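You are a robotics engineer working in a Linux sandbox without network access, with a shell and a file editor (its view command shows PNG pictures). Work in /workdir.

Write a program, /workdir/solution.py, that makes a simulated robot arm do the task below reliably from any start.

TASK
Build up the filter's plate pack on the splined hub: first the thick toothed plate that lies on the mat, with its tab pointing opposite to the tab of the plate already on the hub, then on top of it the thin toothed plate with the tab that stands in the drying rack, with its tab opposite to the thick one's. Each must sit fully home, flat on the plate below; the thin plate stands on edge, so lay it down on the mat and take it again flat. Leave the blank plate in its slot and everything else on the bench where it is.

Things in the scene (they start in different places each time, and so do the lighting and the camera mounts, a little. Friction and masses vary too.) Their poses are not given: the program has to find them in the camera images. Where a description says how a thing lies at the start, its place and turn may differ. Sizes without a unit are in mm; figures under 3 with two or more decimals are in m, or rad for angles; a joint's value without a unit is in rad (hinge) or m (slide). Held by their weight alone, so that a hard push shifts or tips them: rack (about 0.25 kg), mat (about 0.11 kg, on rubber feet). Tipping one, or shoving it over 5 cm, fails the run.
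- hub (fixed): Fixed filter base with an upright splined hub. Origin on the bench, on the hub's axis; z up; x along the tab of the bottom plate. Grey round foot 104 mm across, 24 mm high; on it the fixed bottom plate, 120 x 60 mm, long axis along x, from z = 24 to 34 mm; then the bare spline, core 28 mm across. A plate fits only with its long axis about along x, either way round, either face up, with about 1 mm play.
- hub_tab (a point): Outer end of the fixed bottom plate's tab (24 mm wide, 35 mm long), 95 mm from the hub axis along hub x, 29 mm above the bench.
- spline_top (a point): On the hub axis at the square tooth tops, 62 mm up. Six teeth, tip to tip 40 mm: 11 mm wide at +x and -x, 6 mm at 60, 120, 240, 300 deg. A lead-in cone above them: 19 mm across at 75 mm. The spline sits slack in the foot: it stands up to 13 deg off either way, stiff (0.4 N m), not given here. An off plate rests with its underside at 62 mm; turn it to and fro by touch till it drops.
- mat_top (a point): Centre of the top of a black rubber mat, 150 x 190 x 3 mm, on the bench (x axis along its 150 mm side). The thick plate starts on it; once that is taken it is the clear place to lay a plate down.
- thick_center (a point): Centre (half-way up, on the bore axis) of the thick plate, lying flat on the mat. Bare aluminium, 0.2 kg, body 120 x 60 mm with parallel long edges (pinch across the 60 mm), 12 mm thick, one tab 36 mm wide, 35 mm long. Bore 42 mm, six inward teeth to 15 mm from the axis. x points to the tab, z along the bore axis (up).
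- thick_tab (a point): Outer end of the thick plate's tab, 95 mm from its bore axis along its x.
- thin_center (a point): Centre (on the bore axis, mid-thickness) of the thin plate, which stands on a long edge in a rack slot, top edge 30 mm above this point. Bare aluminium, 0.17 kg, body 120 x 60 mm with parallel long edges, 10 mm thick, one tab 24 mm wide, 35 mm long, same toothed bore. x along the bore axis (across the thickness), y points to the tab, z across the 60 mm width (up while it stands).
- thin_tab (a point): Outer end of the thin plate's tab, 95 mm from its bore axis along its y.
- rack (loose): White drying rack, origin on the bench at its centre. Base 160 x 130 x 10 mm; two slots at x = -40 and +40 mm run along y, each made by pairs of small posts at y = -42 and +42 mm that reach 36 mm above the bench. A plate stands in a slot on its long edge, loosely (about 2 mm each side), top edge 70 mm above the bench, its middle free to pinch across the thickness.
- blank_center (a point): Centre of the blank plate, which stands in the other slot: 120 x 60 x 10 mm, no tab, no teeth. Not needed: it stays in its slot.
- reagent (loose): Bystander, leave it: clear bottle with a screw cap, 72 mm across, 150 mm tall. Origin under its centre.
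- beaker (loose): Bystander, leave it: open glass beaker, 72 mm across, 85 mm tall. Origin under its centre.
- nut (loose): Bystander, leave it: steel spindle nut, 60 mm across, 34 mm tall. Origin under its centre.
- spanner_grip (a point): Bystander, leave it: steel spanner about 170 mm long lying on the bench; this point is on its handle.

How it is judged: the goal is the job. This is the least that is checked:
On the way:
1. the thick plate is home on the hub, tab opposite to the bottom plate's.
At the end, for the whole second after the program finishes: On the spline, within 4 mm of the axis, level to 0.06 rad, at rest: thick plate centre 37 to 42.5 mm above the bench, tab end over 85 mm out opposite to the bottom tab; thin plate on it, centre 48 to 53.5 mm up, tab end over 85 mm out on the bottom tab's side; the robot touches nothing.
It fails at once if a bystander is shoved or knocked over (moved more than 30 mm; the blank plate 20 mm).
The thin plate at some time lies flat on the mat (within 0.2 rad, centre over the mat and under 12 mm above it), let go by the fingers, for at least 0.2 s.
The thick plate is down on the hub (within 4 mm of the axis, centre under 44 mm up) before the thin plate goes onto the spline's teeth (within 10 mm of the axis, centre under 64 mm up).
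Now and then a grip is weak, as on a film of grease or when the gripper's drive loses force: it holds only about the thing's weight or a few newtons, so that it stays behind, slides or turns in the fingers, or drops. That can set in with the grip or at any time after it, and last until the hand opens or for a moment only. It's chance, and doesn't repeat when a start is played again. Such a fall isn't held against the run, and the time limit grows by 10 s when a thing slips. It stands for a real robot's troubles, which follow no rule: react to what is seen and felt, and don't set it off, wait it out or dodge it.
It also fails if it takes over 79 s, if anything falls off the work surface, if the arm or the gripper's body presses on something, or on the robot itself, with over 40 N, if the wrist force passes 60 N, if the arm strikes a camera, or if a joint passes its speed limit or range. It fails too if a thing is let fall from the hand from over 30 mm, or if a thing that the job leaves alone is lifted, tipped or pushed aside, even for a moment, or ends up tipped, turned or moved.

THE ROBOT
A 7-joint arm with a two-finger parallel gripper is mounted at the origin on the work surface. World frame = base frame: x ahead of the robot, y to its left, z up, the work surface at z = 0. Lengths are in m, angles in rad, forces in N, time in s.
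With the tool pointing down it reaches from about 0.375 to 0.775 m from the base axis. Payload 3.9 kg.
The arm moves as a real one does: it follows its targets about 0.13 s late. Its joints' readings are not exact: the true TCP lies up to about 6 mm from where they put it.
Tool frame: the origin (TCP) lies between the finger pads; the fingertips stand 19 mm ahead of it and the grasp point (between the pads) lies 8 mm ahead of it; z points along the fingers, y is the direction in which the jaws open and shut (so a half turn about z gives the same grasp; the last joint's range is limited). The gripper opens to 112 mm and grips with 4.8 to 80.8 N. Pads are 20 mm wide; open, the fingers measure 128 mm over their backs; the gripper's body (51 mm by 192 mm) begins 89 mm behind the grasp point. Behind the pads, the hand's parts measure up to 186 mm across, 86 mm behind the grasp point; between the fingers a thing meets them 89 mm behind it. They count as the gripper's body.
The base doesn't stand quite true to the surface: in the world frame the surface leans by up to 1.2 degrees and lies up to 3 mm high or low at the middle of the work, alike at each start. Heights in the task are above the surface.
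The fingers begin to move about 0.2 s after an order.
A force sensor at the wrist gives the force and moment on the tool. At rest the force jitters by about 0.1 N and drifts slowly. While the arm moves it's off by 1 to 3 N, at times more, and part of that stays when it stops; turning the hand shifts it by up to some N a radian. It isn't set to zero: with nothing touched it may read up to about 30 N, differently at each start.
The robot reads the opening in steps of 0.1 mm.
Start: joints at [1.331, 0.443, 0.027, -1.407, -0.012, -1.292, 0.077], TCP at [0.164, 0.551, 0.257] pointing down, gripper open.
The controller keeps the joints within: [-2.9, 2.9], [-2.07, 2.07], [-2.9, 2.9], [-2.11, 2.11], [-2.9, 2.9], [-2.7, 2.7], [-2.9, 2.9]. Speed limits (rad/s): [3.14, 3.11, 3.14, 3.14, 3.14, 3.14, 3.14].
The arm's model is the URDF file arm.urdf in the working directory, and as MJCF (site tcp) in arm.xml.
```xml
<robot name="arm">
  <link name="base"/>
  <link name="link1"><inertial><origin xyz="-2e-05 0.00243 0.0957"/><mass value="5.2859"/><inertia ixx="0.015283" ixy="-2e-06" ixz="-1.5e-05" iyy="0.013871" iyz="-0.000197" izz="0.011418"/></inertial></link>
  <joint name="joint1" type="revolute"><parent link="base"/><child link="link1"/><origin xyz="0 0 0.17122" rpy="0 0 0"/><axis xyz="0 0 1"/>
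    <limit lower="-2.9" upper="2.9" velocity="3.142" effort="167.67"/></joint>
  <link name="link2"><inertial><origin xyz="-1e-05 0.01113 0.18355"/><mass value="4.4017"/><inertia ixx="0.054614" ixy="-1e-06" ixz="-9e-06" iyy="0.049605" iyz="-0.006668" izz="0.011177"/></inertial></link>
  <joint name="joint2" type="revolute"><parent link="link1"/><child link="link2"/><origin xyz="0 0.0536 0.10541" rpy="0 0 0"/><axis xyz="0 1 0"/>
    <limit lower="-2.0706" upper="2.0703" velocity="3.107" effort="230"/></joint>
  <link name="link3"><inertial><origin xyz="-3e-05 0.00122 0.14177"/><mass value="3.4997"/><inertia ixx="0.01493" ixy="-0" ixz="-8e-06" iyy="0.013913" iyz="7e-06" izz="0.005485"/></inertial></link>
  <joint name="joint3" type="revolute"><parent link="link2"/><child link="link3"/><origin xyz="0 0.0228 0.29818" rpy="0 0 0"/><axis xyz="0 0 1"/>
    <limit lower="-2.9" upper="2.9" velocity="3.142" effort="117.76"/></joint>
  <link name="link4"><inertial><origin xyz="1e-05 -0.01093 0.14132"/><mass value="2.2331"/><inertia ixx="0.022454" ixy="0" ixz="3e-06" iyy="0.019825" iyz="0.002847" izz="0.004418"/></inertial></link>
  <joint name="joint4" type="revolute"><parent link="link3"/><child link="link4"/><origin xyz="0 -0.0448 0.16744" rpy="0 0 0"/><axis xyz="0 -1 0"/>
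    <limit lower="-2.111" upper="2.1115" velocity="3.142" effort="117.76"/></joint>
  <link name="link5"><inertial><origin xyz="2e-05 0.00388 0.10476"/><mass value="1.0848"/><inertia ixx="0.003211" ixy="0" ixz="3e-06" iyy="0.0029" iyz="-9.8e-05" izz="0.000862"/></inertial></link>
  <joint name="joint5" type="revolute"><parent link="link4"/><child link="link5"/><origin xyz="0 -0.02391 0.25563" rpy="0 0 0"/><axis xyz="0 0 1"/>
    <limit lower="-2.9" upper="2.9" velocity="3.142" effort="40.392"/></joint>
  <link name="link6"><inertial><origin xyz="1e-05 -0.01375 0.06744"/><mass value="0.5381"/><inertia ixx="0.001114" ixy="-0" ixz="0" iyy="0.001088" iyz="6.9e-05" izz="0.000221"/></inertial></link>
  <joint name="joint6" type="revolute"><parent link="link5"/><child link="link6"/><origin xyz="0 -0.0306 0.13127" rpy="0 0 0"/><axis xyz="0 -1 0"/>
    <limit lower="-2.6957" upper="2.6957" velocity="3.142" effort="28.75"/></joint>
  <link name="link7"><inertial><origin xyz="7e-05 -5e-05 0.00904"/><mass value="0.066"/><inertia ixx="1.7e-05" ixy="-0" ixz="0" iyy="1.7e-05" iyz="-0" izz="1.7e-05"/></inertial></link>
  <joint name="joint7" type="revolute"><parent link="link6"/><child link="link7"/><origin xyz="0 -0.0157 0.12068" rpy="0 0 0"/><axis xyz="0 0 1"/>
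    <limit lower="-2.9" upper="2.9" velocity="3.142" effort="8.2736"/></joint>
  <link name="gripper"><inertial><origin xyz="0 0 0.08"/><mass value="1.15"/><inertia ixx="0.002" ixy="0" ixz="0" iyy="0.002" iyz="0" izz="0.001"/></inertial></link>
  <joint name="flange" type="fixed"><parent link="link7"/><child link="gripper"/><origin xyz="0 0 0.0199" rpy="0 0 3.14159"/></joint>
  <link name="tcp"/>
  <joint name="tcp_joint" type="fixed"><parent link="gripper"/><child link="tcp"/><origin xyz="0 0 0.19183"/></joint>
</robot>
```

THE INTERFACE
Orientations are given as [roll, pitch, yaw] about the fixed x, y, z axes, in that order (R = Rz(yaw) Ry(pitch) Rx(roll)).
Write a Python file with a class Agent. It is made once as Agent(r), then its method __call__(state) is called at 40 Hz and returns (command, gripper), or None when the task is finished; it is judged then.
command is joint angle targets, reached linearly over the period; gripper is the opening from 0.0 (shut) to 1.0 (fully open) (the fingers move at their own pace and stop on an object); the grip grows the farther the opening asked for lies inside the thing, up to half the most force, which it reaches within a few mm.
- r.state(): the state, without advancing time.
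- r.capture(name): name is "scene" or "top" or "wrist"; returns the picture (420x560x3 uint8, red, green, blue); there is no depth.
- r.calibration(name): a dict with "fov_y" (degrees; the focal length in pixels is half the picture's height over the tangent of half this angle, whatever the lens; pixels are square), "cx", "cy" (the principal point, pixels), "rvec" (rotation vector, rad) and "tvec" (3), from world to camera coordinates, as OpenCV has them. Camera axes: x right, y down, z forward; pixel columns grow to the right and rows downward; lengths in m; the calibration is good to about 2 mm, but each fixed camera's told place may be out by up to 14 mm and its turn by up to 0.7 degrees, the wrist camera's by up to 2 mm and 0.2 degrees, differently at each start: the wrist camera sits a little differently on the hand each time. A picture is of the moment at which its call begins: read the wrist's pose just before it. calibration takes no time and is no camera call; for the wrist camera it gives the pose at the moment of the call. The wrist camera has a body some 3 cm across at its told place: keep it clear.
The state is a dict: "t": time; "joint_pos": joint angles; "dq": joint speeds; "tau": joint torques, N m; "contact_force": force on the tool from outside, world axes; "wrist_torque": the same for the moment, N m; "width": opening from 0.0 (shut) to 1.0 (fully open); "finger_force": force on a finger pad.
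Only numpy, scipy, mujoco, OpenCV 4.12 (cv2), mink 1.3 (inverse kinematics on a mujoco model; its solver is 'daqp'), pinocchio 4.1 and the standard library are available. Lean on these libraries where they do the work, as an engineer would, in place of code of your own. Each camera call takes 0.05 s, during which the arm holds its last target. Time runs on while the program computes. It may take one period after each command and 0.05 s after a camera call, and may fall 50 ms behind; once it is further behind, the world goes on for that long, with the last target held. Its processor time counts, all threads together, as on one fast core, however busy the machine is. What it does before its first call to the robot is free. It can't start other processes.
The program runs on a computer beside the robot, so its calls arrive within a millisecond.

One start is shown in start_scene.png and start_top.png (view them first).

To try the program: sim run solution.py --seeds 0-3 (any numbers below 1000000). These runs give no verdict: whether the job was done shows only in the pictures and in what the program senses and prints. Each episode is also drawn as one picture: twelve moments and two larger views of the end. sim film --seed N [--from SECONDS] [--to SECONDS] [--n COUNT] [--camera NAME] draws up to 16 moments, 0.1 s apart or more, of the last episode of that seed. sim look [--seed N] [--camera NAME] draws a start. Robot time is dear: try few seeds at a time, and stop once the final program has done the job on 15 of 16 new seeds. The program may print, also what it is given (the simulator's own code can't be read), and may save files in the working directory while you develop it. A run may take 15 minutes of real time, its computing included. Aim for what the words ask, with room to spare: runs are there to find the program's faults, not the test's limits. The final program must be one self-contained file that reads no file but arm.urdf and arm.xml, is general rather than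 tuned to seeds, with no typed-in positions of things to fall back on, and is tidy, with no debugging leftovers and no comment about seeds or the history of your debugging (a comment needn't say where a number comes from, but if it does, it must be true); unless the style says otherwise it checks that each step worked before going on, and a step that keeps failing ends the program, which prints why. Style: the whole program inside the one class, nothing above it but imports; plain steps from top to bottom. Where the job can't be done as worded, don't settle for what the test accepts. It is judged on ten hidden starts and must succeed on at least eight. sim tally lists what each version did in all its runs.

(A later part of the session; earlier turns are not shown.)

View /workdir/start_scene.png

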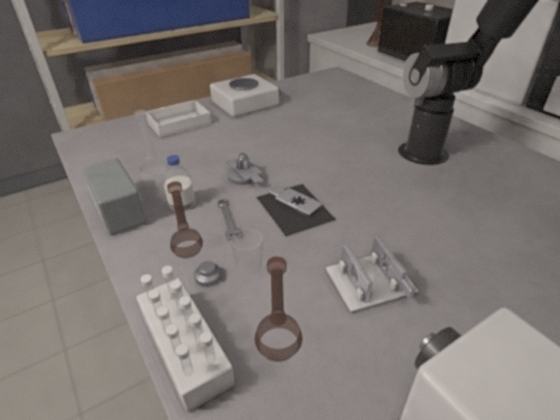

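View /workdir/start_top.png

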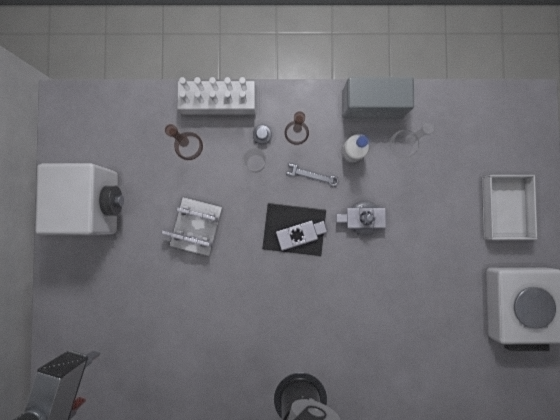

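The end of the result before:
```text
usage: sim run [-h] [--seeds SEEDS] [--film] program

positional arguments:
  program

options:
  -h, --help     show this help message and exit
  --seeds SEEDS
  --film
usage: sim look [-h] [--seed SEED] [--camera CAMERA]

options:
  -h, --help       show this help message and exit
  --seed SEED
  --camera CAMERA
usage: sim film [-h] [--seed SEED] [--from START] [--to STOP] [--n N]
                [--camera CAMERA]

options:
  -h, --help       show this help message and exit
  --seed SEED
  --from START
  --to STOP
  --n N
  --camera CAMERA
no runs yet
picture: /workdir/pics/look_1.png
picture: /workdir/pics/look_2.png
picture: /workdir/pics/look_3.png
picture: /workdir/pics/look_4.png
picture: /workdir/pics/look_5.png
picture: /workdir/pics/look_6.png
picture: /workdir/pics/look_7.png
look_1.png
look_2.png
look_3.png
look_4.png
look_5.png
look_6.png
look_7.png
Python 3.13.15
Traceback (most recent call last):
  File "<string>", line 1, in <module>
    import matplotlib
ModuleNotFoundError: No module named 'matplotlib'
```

```bash
cd /workdir; python -c "
import cv2,numpy as np
im=[cv2.imread(f'pics/look_{i}.png') for i in range(1,8)]
print([i.shape for i in im])
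cv2.imwrite('m.png',np.vstack([np.hstack(im[:3]),np.hstack(im[3:6])]))"
```

View /workdir/m.png

View /workdir/pics/look_7.png

```text
[(420, 560, 3), (420, 560, 3), (420, 560, 3), (420, 560, 3), (420, 560, 3), (420, 560, 3), (420, 560, 3)]
```

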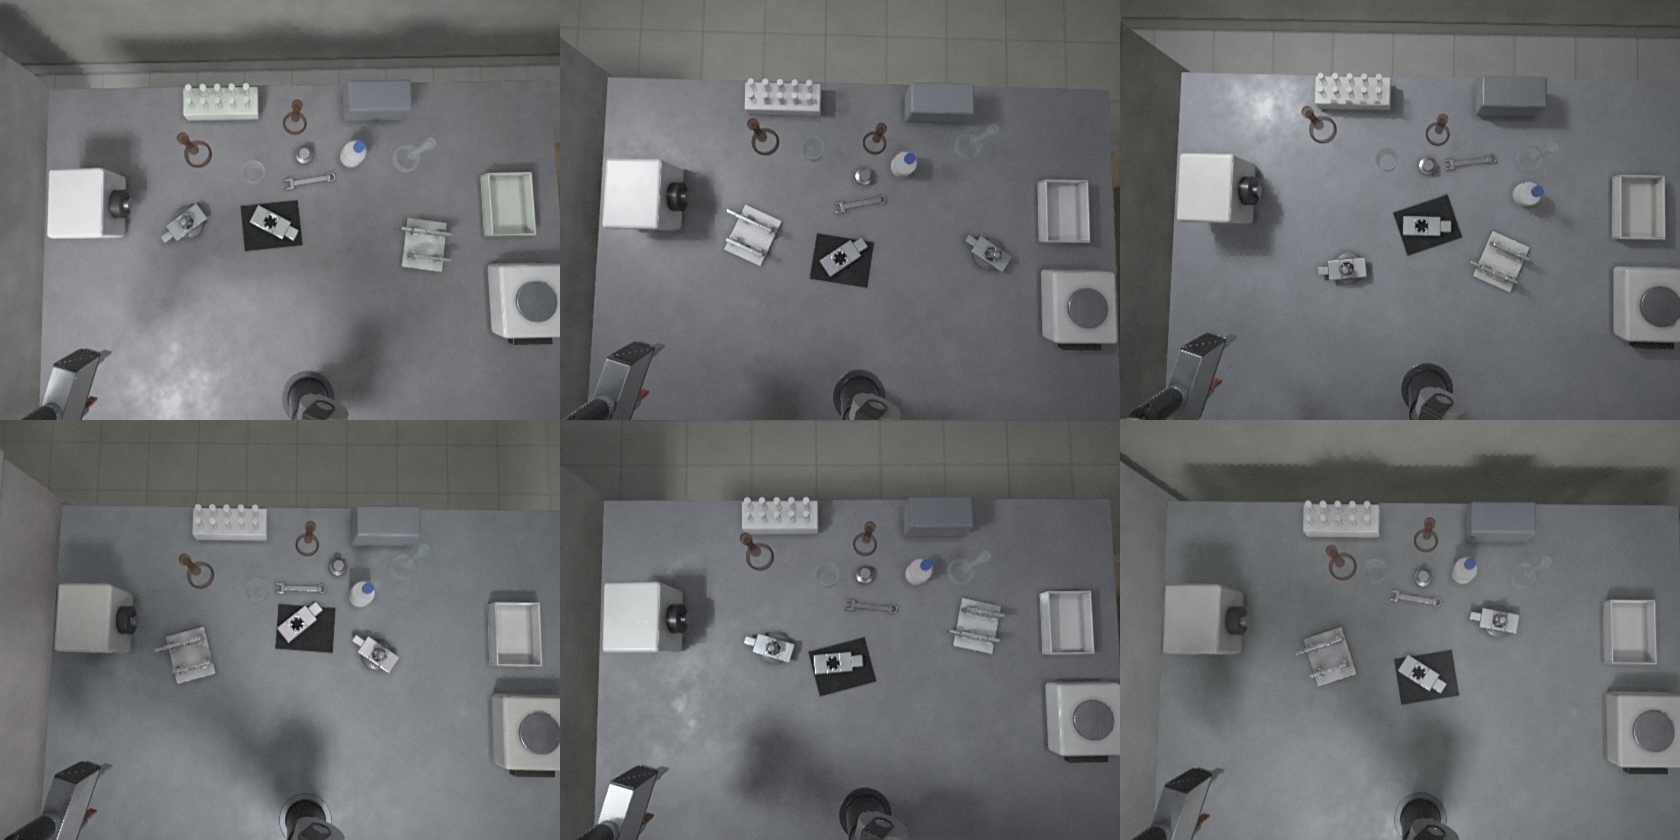

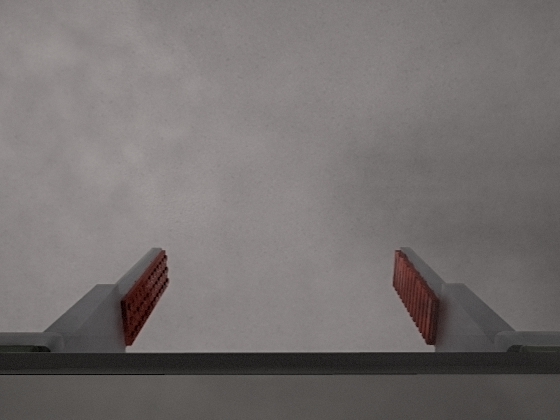

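```bash
cd /workdir; mkdir -p d; cat > p0.py <<'E'
import numpy as np, cv2, mujoco, pickle, time
class Agent:
    def __init__(s,r):
        np.set_printoptions(precision=4,suppress=True)
        m=mujoco.MjModel.from_xml_path('arm.xml');d=mujoco.MjData(m)
        st=r.state();print(st)
        d.qpos[:]=st['joint_pos'];mujoco.mj_kinematics(m,d)
        p=d.site_xpos[0];R=d.site_xmat[0].reshape(3,3);print(p,R)
        o={}
        for n in ['top','scene','wrist']:
            c=r.calibration(n);print(n,c)
            Rc=cv2.Rodrigues(np.array(c['rvec']))[0];pc=-Rc.T@c['tvec']
            print(pc,Rc.T)
            o[n]=(r.capture(n),c)
        print('in tool',R.T@(pc-p),R.T@Rc.T)
        pickle.dump(o,open('d/start_%d.pk'%(time.time()*1000%1e8),'wb'))
    def __call__(s,st): return None
E
sim run p0.py --seeds 1-2; ls d pics
```

```text
seed 1: ran (1.45 s)
  peaks (forces smoothed over 0.04 s; joint_speed as a share of its limit): {'wrist_N': 0.02, 'joint_speed': 0.0}
  printed:
    {'t': 0.0, 'joint_pos': array([ 1.3309,  0.4435,  0.0275, -1.408 , -0.0121, -1.2916,  0.077 ]), 'dq': array([-0.0013,  0.    ,  0.0018,  0.0014,  0.001 ,  0.0015,  0.0008]), 'tau': array([ -0.4652, -32.6882,  -1.7037,  13.0273,  -0.7529,   0.0014,
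             0.0036]), 'contact_force': array([  2.0455, -12.8465,  -5.8524]), 'wrist_torque': array([-0.1428,  0.0311, -0.1427]), 'finger_force': 0.0, 'width': 0.9995539696699375}
    [0.1636 0.5509 0.2568] [[ 0.2847  0.9586 -0.0005]
     [ 0.9586 -0.2847 -0.0013]
     [-0.0014 -0.0001 -1.    ]]
    top {'fov_y': 58.63709993315853, 'cx': 280.5339449728214, 'cy': 208.80681919298482, 'rvec': array([ 2.1648, -2.2089,  0.063 ]), 'tvec': array([0.1037, 0.5886, 1.1913])}
    [0.5145 0.0863 1.2265] [[-0.02   -0.9978  0.0628]
     [-0.9998  0.0203  0.0046]
     [-0.0059 -0.0627 -0.998 ]]
    scene {'fov_y': 55.484434539153334, 'cx': 283.4560542965125, 'cy': 211.2924087284872, 'rvec': array([ 0.7376,  2.5058, -1.2042]), 'tvec': array([ 0.4412, -0.2038,  1.3151])}
    [1.0137 0.7192 0.6487] [[-0.8358  0.3293 -0.4394]
     [ 0.5488  0.5264 -0.6495]
     [ 0.0174 -0.7839 -0.6206]]
    wrist {'fov_y': 54.20383112879187, 'cx': 283.0712859862199, 'cy': 207.64914597776496, 'rvec': array([-2.8463,  0.4146,  0.0554]), 'tvec': array([0.0009, 0.5194, 0.588 ])}
    [0.1862 0.6294 0.4298] [[ 0.9585 -0.2751 -0.0751]
     [-0.2852 -0.9244 -0.2534]
     [ 0.0003  0.2643 -0.9644]]
    in tool [ 0.0815 -0.0006 -0.1731] [[-0.0005 -0.9648 -0.263 ]
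     [ 1.     -0.0006  0.0002]
     [-0.0003 -0.263   0.9648]]
seed 2: ran (1.45 s)
  peaks (forces smoothed over 0.04 s; joint_speed as a share of its limit): {'wrist_N': 0.02, 'joint_speed': 0.0}
  printed:
    {'t': 0.0, 'joint_pos': array([ 1.3309,  0.4435,  0.0275, -1.408 , -0.0121, -1.2916,  0.077 ]), 'dq': array([ 0.0011,  0.0007,  0.0011, -0.0012,  0.0008,  0.0006,  0.0003]), 'tau': array([ -0.4658, -32.6918,  -1.7097,  13.0225,  -0.7554,   0.0002,
            -0.0006]), 'contact_force': array([ -0.5223,  -4.954 , -19.4641]), 'wrist_torque': array([ 0.1545,  0.2784, -0.077 ]), 'finger_force': 0.0, 'width': 0.9995539696699375}
    [0.1636 0.5509 0.2568] [[ 0.2847  0.9586 -0.0005]
     [ 0.9586 -0.2847 -0.0013]
     [-0.0014 -0.0001 -1.    ]]
    top {'fov_y': 58.63709993315853, 'cx': 280.5339449728214, 'cy': 208.80681919298482, 'rvec': array([ 2.2177, -2.186 ,  0.0946]), 'tvec': array([0.0613, 0.6096, 1.2073])}
    [0.5332 0.0994 1.2405] [[ 0.0136 -0.998   0.0616]
     [-0.9996 -0.0151 -0.024 ]
     [ 0.0249 -0.0613 -0.9978]]
    scene {'fov_y': 55.484434539153334, 'cx': 283.4560542965125, 'cy': 211.2924087284872, 'rvec': array([ 0.7438,  2.5179, -1.2308]), 'tvec': array([ 0.4602, -0.2027,  1.3464])}
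    [1.0245 0.751  0.6724] [[-0.8412  0.3373 -0.4226]
     [ 0.5407  0.5152 -0.665 ]
     [-0.0066 -0.7879 -0.6158]]
    wrist {'fov_y': 54.20383112879187, 'cx': 283.0712859862199, 'cy': 207.64914597776496, 'rvec': array([-2.8463,  0.4146,  0.0554]), 'tvec': array([0.0009, 0.5194, 0.588 ])}
    [0.1862 0.6294 0.4298] [[ 0.9585 -0.2751 -0.0751]
     [-0.2852 -0.9244 -0.2534]
     [ 0.0003  0.2643 -0.9644]]
    in tool [ 0.0815 -0.0006 -0.1731] [[-0.0005 -0.9648 -0.263 ]
     [ 1.     -0.0006  0.0002]
     [-0.0003 -0.263   0.9648]]
2 run
d:
start_19226677.pk
start_19226744.pk

pics:
look_1.png
look_2.png
look_3.png
look_4.png
look_5.png
look_6.png
look_7.png
```

```bash
cd /workdir; for s in 7 8 9 10 11 12 13 14 15 16 17 18; do sim look --seed $s --camera top >/dev/null; done; python -c "
import cv2,numpy as np
im=[cv2.imread(f'pics/look_{i}.png') for i in [1,2,3,4,5,6]+list(range(8,20))]
im=[cv2.resize(i[110:310,130:480],None,fx=1.7,fy=1.7,interpolation=cv2.INTER_CUBIC) for i in im]
cv2.imwrite('m.png',np.vstack([np.hstack(im[k:k+3]) for k in range(0,18,3)]))"
```

View /workdir/m.png

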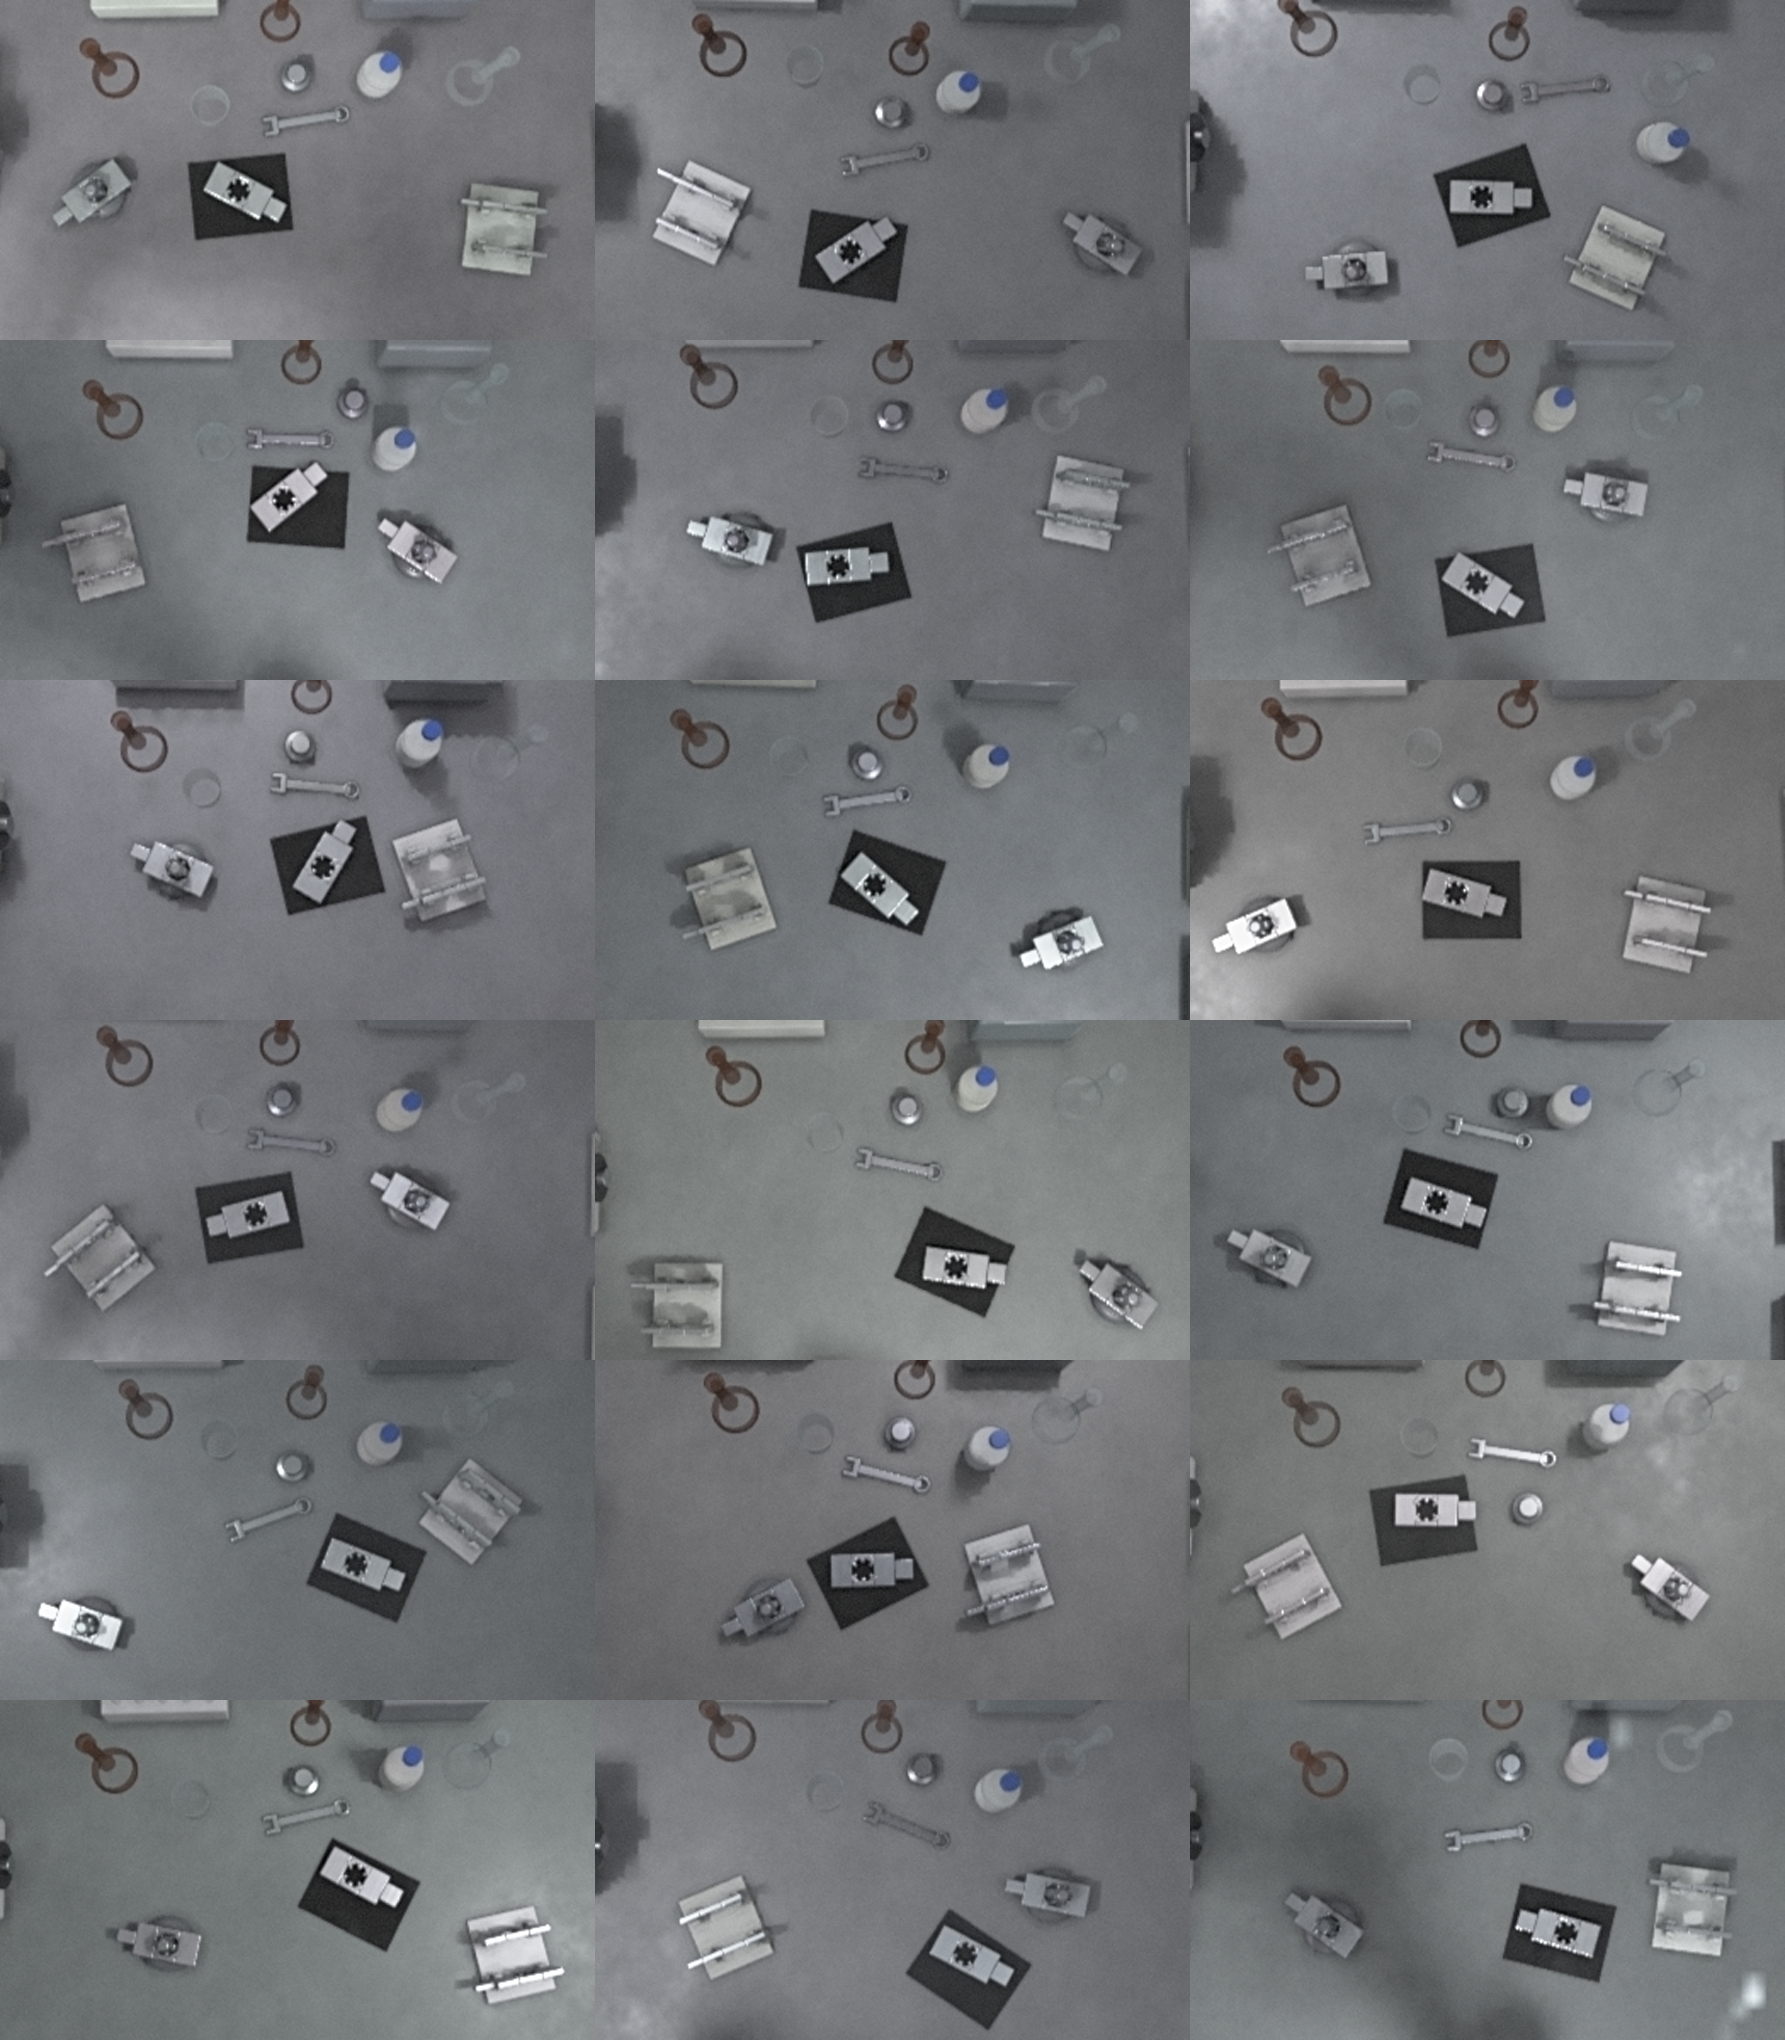

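```bash
cd /workdir; cat > vis0.py <<'E'
import numpy as np, cv2
def cam(c):
    f=210/np.tan(np.radians(c['fov_y'])/2)
    return np.array([[f,0,c['cx']],[0,f,c['cy']],[0,0,1]]),cv2.Rodrigues(np.array(c['rvec'],float))[0],np.array(c['tvec'],float)
def poly(pts,z,step):
    out=[];pts=np.array(pts,float)/1000
    for a,b in zip(pts,np.roll(pts,-1,0)):
        L=np.linalg.norm(b-a);n=max(1,round(L/step));t=(b-a)/L
        out+=[[*(a+(b-a)*(k+.5)/n),z,*t,0] for k in range(n)]
    return np.array(out)
def rect(x,y,w,h): return [(x-w,y-h),(x+w,y-h),(x+w,y+h),(x-w,y+h)]
def plate(w): return [(-60,-30),(60,-30),(60,-w),(95,-w),(95,w),(60,w),(60,30),(-60,30)]
def circ(r,n=16): return [(r*np.cos(a),r*np.sin(a)) for a in np.arange(n)*2*np.pi/n]
foot=poly(circ(52,24),.024,.02);foot=foot[abs(foot[:,1])>.033]
M={'hub':np.vstack([poly(plate(12),.034,.008),foot,poly(circ(19,12),.05,.02)]),
 'thick':np.vstack([poly(plate(18),.015,.008),poly(circ(18,12),.015,.02)]),
 'mat':poly(rect(0,0,75,95),.003,.012),
 'rack':np.vstack([poly(rect(0,0,80,65),.01,.01),poly(rect(40,0,5,60),.07,.02),poly(rect(-40,0,5,60),.07,.02)])}
def search(img,c,model,centre,half,res,yaws):
    K,R,t=c
    g=np.log(cv2.cvtColor(img,cv2.COLOR_RGB2GRAY).astype(np.float32)+20)
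    pad=int(np.hypot(model[:,0],model[:,1]).max()/res)+2
    n=(2*np.array(half)/res).astype(int);o=np.array(centre)-half
    maps={}
    for z in np.unique(model[:,2]):
        H=K@np.c_[R[:,0]*res,R[:,1]*res,R@[*(o-pad*res),z]+t]
        w=cv2.warpPerspective(g,H,tuple(n+2*pad),flags=cv2.INTER_LINEAR|cv2.WARP_INVERSE_MAP,borderMode=cv2.BORDER_REPLICATE)
        gx,gy=cv2.Sobel(w,-1,1,0,scale=1/8),cv2.Sobel(w,-1,0,1,scale=1/8)
        m2=gx*gx+gy*gy+1e-9;m=np.sqrt(m2);s=m/(m+.02)
        maps[z]=[]
        for a in np.arange(12)*np.pi/12:
            c2=(gy*np.float32(np.cos(a))-gx*np.float32(np.sin(a)))**2/m2
            maps[z].append(s*(c2*c2*c2-.3))
    best=[]
    for y in yaws:
        Rz=np.array([[np.cos(y),-np.sin(y)],[np.sin(y),np.cos(y)]])
        ij=np.rint(model[:,:2]@Rz.T/res).astype(int)+pad
        k=np.rint((np.arctan2(model[:,4],model[:,3])+y)*12/np.pi).astype(int)%12
        acc=np.zeros(n[::-1],np.float32)
        for (i,j),kk,z in zip(ij,k,model[:,2]): acc+=maps[z][kk][j:j+n[1],i:i+n[0]]
        best.append(acc/len(model))
    return np.array(best),o
def peak(S,o,res,yaws,avoid=()):
    B=S.max(0)
    for p,r in avoid: cv2.circle(B,tuple(np.rint((p[:2]-o)/res).astype(int)),int(r/res),-1,-1)
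    j,i=np.unravel_index(B.argmax(),B.shape);v=B[j,i]
    cv2.circle(B,(i,j),int(.09/res),-1,-1)
    return np.array([*(o+res*np.array([i,j])),yaws[S[:,j,i].argmax()]]),v,B.max()
def top(img,c):
    out={};Y=np.radians(np.arange(0,360,5))
    for n in ['mat','thick','rack','hub']:
        y=Y[:36] if n in('mat','rack') else Y
        ce,h=((.53,0),(.22,.52)) if n!='thick' else (out['mat'][0][:2],(.07,.07))
        S,o=search(img,c,M[n],ce,h,.003,y)
        out[n]=peak(S,o,.003,y,[(out[k][0],.12) for k in out if n!='thick'])
    return out
def draw(img,c,model,p):
    K,R,t=c;y=p[2];Rz=np.array([[np.cos(y),-np.sin(y),0],[np.sin(y),np.cos(y),0],[0,0,1]])
    P=(model[:,:3]@Rz.T+[p[0],p[1],0])@R.T+t;u=P@K.T;u=u[:,:2]/u[:,2:]
    for a in u: img[int(round(a[1])),int(round(a[0]))]=(0,0,255)
if __name__=='__main__':
    import pickle,glob,time
    np.set_printoptions(precision=3,suppress=True)
    c=cam(pickle.load(open(sorted(glob.glob('d/start*'))[0],'rb'))['top'][1]);ims=[]
    for i in [1,2,3,4,5,6]+list(range(8,20)):
        im=cv2.imread(f'pics/look_{i}.png');t=time.time();o=top(im[...,::-1].copy(),c)
        print(i,round(time.time()-t,2),*[f'{k} {v[0]} {v[1]:.2f}/{v[2]:.2f}' for k,v in o.items()])
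        for k in o: draw(im,c,M[k],o[k][0])
        ims.append(cv2.resize(im[110:310,130:480],None,fx=1.5,fy=1.5))
    cv2.imwrite('m.png',np.vstack([np.hstack(ims[k:k+3]) for k in range(0,18,3)]))
E
python vis0.py
```

View /workdir/m.png

```text
1 0.47 mat [0.538 0.125 0.087] 0.60/0.27 thick [0.552 0.13  4.189] 0.47/0.11 rack [ 0.466 -0.37   2.967] 0.43/0.18 hub [0.553 0.395 2.182] 0.39/0.17
2 0.4 mat [0.424 0.092 2.967] 0.57/0.29 thick [0.432 0.1   5.236] 0.46/0.12 rack [0.514 0.38  2.705] 0.45/0.18 hub [ 0.436 -0.382  0.96 ] 0.41/0.16
3 0.38 mat [0.538 0.005 0.262] 0.58/0.28 thick [0.534 0.028 4.712] 0.46/0.22 rack [ 0.415 -0.229  2.705] 0.41/0.18 hub [0.403 0.266 1.658] 0.38/0.16
4 0.36 mat [0.595 0.011 3.054] 0.56/0.27 thick [0.606 0.037 5.411] 0.43/0.24 rack [0.514 0.386 0.262] 0.38/0.15 hub [ 0.502 -0.217  0.96 ] 0.44/0.17
5 0.37 mat [0.469 0.092 0.262] 0.61/0.25 thick [0.483 0.124 4.8  ] 0.43/0.30 rack [ 0.592 -0.352  2.88 ] 0.41/0.19 hub [0.535 0.308 1.309] 0.41/0.16
6 0.27 mat [0.433 0.011 0.175] 0.50/0.27 thick [0.447 0.034 4.102] 0.46/0.22 rack [0.505 0.326 0.262] 0.39/0.16 hub [ 0.61  -0.226  1.396] 0.44/0.14
8 0.24 mat [ 0.559 -0.046  0.262] 0.53/0.26 thick [ 0.552 -0.035  5.76 ] 0.46/0.13 rack [ 0.544 -0.256  0.349] 0.39/0.17 hub [0.556 0.242 1.134] 0.39/0.16
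9 0.23 mat [0.526 0.023 2.793] 0.62/0.30 thick [0.519 0.046 3.927] 0.49/0.22 rack [0.499 0.326 0.349] 0.40/0.16 hub [ 0.406 -0.307  1.92 ] 0.44/0.17
10 0.24 mat [0.493 0.047 0.   ] 0.61/0.28 thick [0.507 0.073 4.363] 0.48/0.25 rack [ 0.439 -0.319  2.88 ] 0.43/0.18 hub [0.451 0.44  1.92 ] 0.46/0.16
11 0.25 mat [0.535 0.107 0.175] 0.56/0.24 thick [0.543 0.097 1.833] 0.46/0.17 rack [0.463 0.386 0.698] 0.38/0.16 hub [ 0.559 -0.208  1.047] 0.43/0.15
12 0.24 mat [ 0.448 -0.103  2.705] 0.57/0.28 thick [ 0.438 -0.101  4.538] 0.43/0.16 rack [0.376 0.407 0.   ] 0.42/0.16 hub [ 0.379 -0.409  0.873] 0.41/0.16
13 0.25 mat [0.571 0.104 2.88 ] 0.60/0.28 thick [0.564 0.112 4.363] 0.49/0.13 rack [ 0.394 -0.265  2.967] 0.47/0.19 hub [0.466 0.413 1.134] 0.39/0.25
14 0.26 mat [ 0.511 -0.118  2.705] 0.60/0.24 thick [ 0.519 -0.092  4.363] 0.44/0.23 rack [ 0.616 -0.319  2.443] 0.40/0.18 hub [0.415 0.41  1.222] 0.49/0.16
15 0.26 mat [0.505 0.062 0.436] 0.62/0.26 thick [0.513 0.073 4.712] 0.47/0.14 rack [ 0.499 -0.205  0.262] 0.43/0.18 hub [0.445 0.248 2.007] 0.33/0.18
16 0.33 mat [0.607 0.137 0.175] 0.49/0.27 thick [0.627 0.13  4.712] 0.46/0.15 rack [0.487 0.392 0.524] 0.39/0.18 hub [ 0.469 -0.331  0.873] 0.43/0.17
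17 0.26 mat [ 0.538 -0.103  2.618] 0.60/0.24 thick [ 0.576 -0.098  4.189] 0.50/0.26 rack [ 0.418 -0.388  0.262] 0.42/0.19 hub [0.451 0.26  1.309] 0.35/0.15
18 0.28 mat [ 0.397 -0.127  2.531] 0.60/0.25 thick [ 0.426 -0.122  4.189] 0.49/0.24 rack [0.484 0.335 0.349] 0.39/0.17 hub [ 0.532 -0.289  1.309] 0.38/0.14
19 0.32 mat [ 0.466 -0.121  2.88 ] 0.63/0.30 thick [ 0.465 -0.128  1.222] 0.44/0.14 rack [ 0.502 -0.37   2.967] 0.42/0.18 hub [0.487 0.314 0.96 ] 0.37/0.17
```

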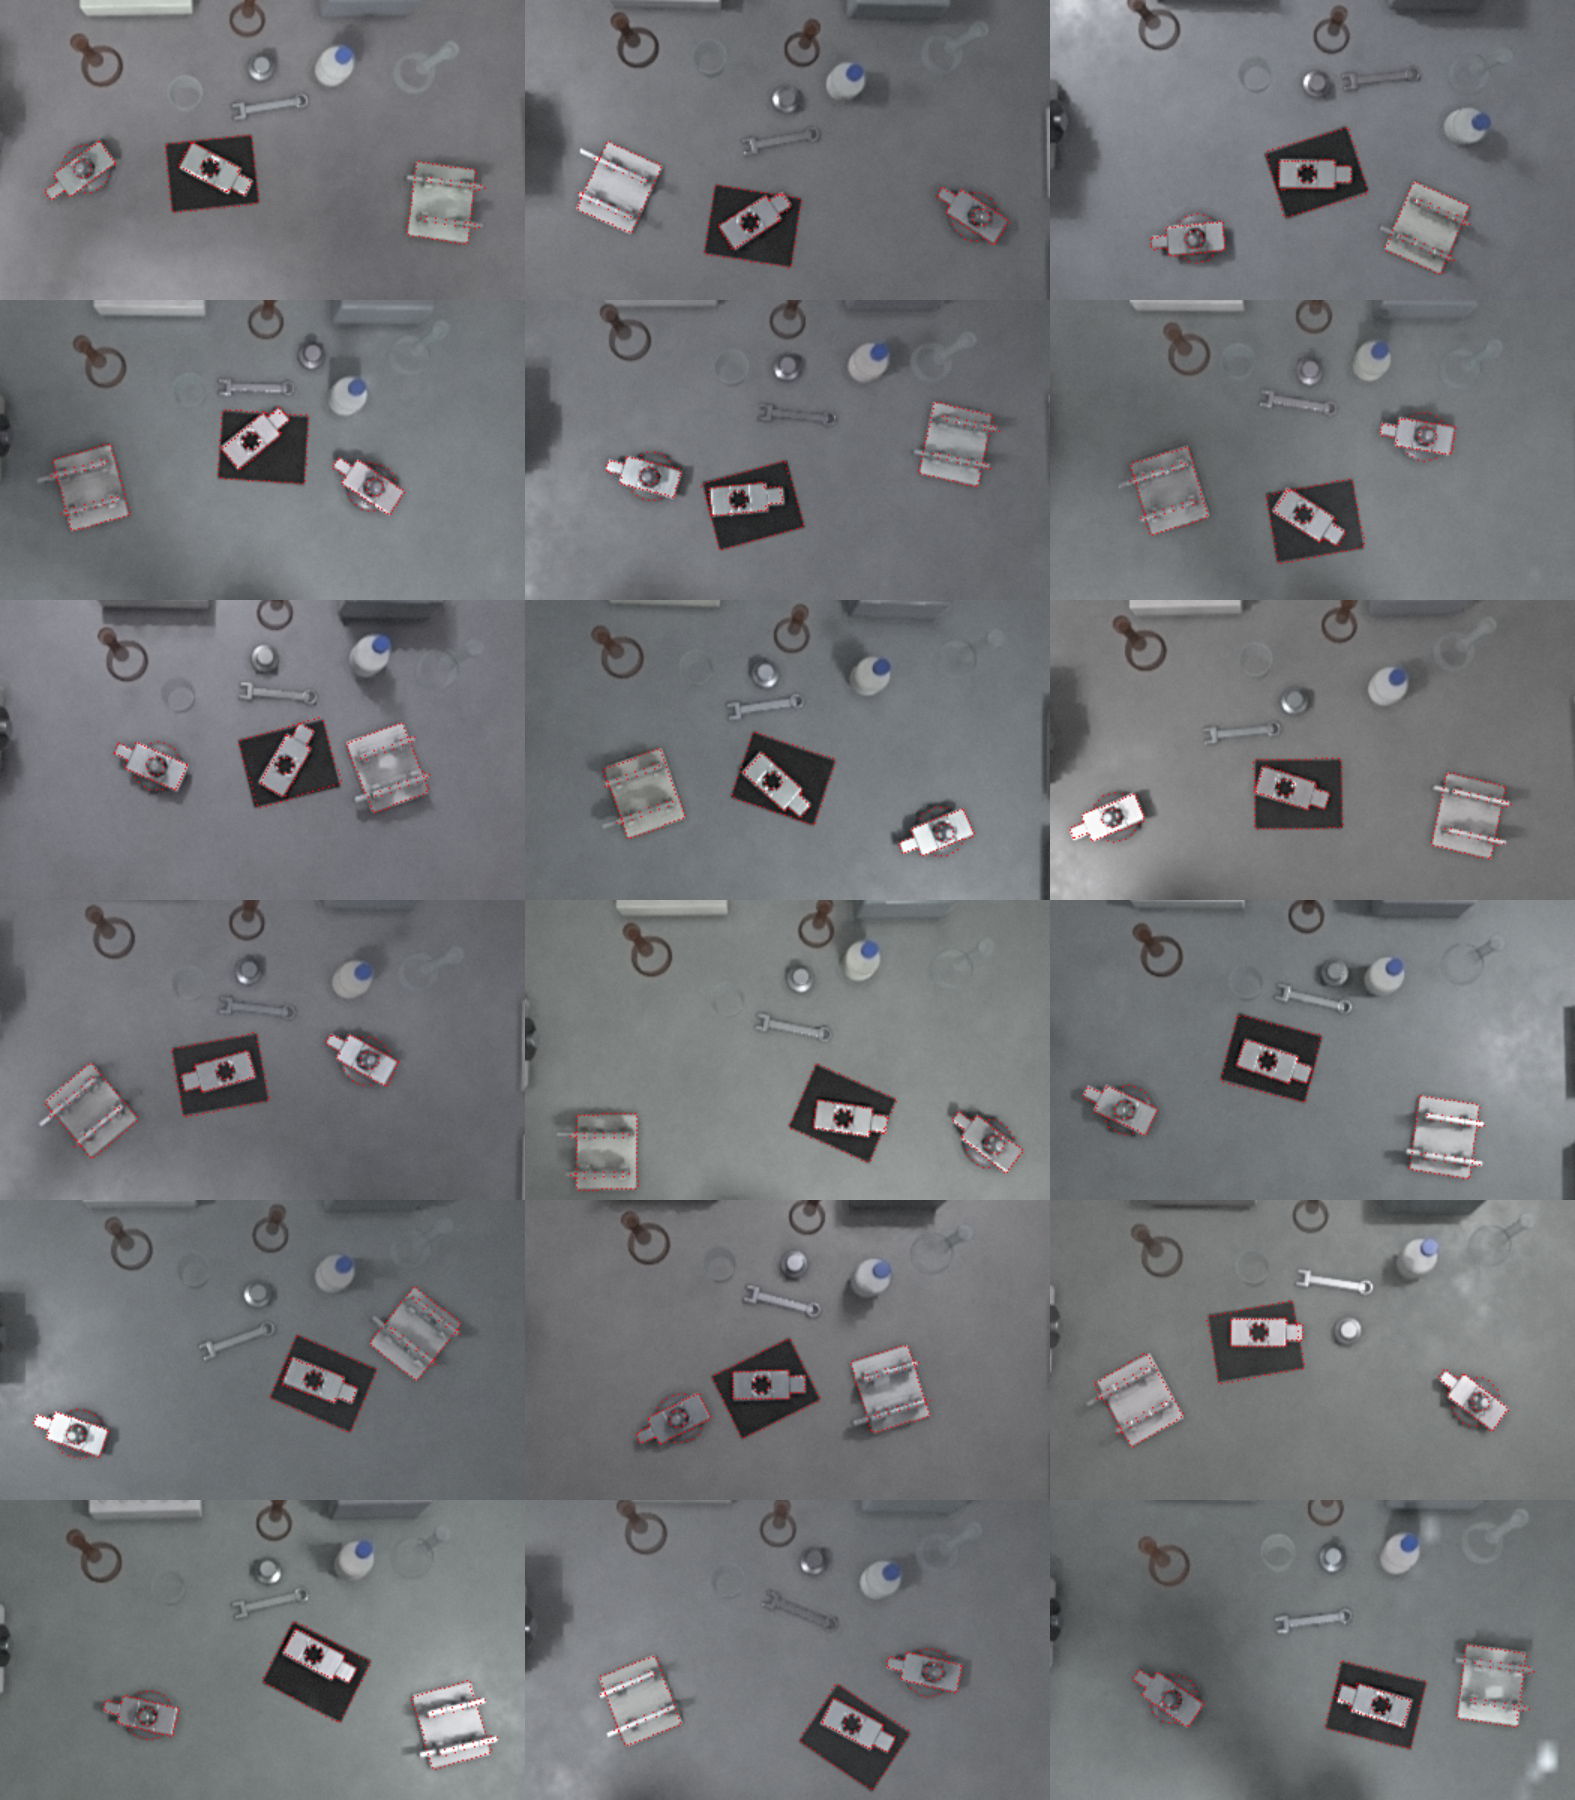

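```bash
cd /workdir; cat vis0.py | sed '/^if __name__/,$d' > p1.py; cat >> p1.py <<'E'
import mujoco, mink, pickle, time
from scipy.spatial.transform import Rotation as Rot
class Agent:
    def __init__(s,r):
        s.r=r;s.m=mujoco.MjModel.from_xml_path('arm.xml');s.c=mink.Configuration(s.m)
        s.ft=mink.FrameTask('tcp','site',1.,.3);s.pt=mink.PostureTask(s.m,[0,0,.02,0,.002,0,0])
        s.pt.set_target(np.zeros(7));s.g=s.run();s.log=[];s.pics=[]
    def __call__(s,st):
        s.st=st;s.log.append((st,s.c.q.copy()));return next(s.g,None)
    def R(s,y): return Rot.from_euler('xyz',[np.pi,0,y]).as_matrix()
    def go(s,p,y,T):
        p0,y0=s.p,s.y;n=int(T*40)
        for k in range(1,n+1):
            u=k/n;u=u**3*(10-15*u+6*u*u)
            s.p=p0+(np.array(p)-p0)*u;s.y=y0+(y-y0)*u
            s.ft.set_target(mink.SE3.from_rotation_and_translation(mink.SO3.from_matrix(s.R(s.y)),s.p))
            for _ in range(2): s.c.integrate_inplace(mink.solve_ik(s.c,[s.ft,s.pt],1.,'daqp',1e-6),1.)
            yield s.c.q,1.
    def snap(s,tag):
        for _ in range(16): yield s.c.q,1.
        c=s.r.calibration('wrist');s.pics.append((tag,s.r.capture('wrist'),c,s.st,s.p,s.y))
    def run(s):
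        s.c.update(s.st['joint_pos']);T=s.c.get_transform_frame_to_world('tcp','site')
        s.p=T.translation();s.y=T.rotation().as_rpy_radians().yaw
        im=s.r.capture('top');c=s.r.calibration('top');o=top(im,cam(c))
        for n in sorted(['hub','thick','rack'],key=lambda n:-o[n][0][1]):
            x,y,a=o[n][0];a+=np.pi/2*(n=='rack');a%=np.pi
            for k,(h,aa) in enumerate([(.2,a),(.12,a),(.12,a-np.pi/2),(.12,a-np.pi)]):
                yield from s.go([x-.02*np.cos(aa),y-.02*np.sin(aa),h],aa,2.2 if k==0 else 1.2)
                yield from s.snap(n)
        pickle.dump((o,s.pics,s.log,im,c),open('d/w_%d.pk'%(o['hub'][0][1]*1000),'wb'))
E
sim run p1.py --seeds 1,15,19; ls d
cat > sh.py <<'E'
import pickle,cv2,numpy as np,sys
o,p,l,_,_=pickle.load(open(sys.argv[1],'rb'))
im=[x[1][...,::-1] for x in p]
cv2.imwrite(sys.argv[2],np.vstack([np.hstack(im[k::4]) for k in range(4)]))
E
i=0; for f in d/w_*; do python sh.py $f m$i.png; i=$((i+1)); done
```

View /workdir/m0.png

View /workdir/m2.png

```text
seed 1: stopped at 16.48 s: joint 7 passed its speed limit (16.48 s, 0.23 s of it while the program computed)
  peaks (forces smoothed over 0.04 s; joint_speed as a share of its limit): {'wrist_N': 0.93, 'joint_speed': 1.1}
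seed 15: ran (24.33 s, 0.18 s of it while the program computed)
  peaks (forces smoothed over 0.04 s; joint_speed as a share of its limit): {'wrist_N': 1.01, 'joint_speed': 0.93}
seed 19: stopped at 16.52 s: joint 7 passed its speed limit (16.52 s, 0.23 s of it while the program computed)
  peaks (forces smoothed over 0.04 s; joint_speed as a share of its limit): {'wrist_N': 1.03, 'joint_speed': 1.1}
seed 1 drawn, picture: /workdir/pics/film_5_1.png
seed 15 drawn, picture: /workdir/pics/film_5_15.png
seed 19 drawn, picture: /workdir/pics/film_5_19.png
3 run
start_19226677.pk
start_19226744.pk
w_-334.pk
```

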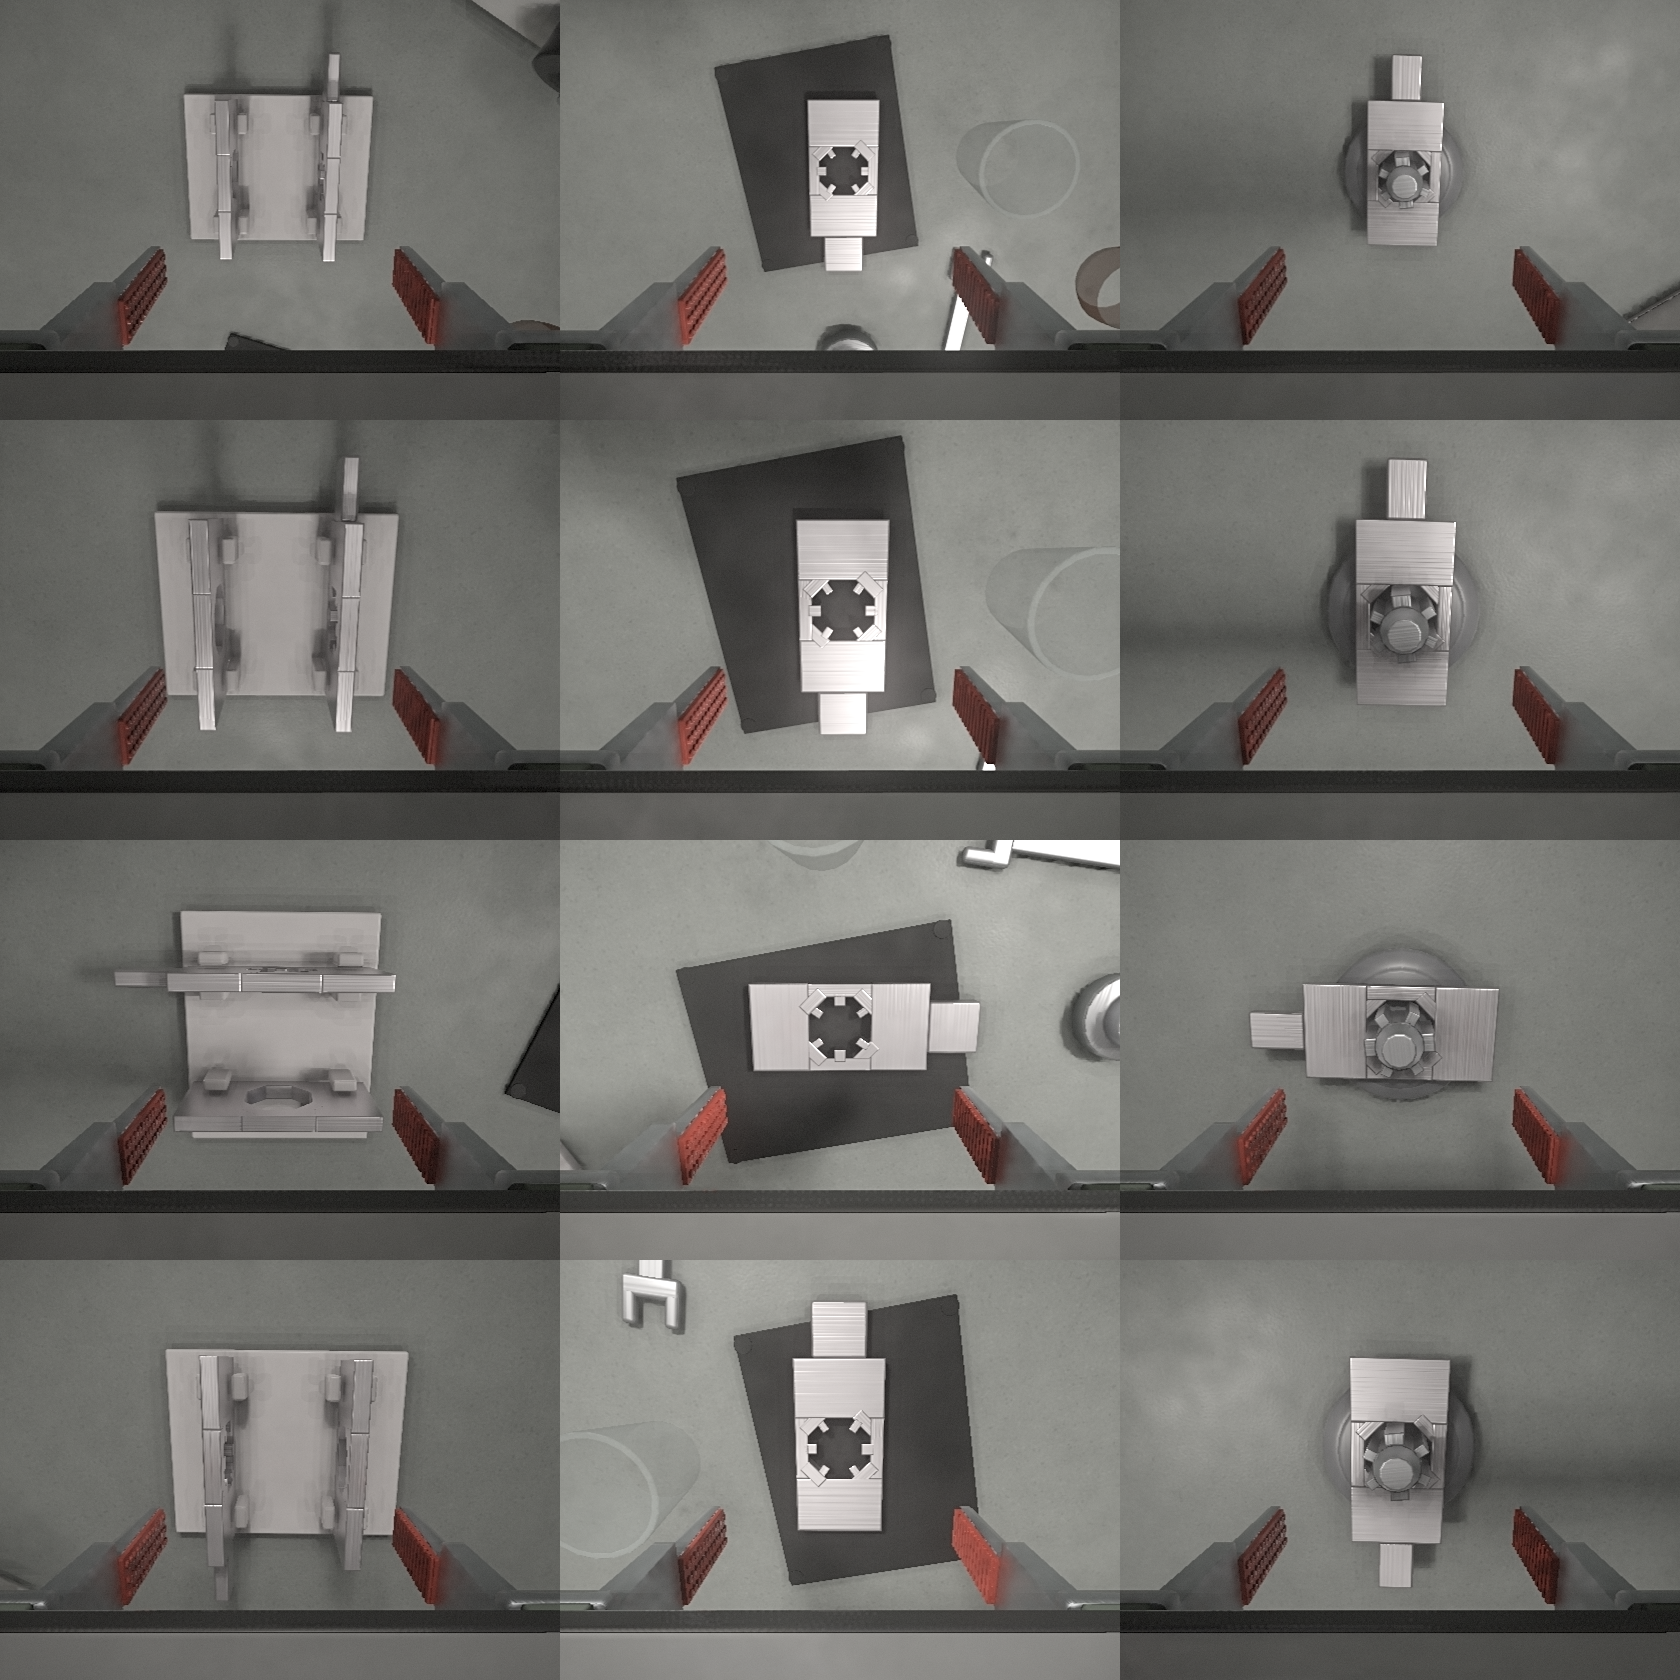

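```text
The path /workdir/m2.png does not exist. Please provide a valid path.
```

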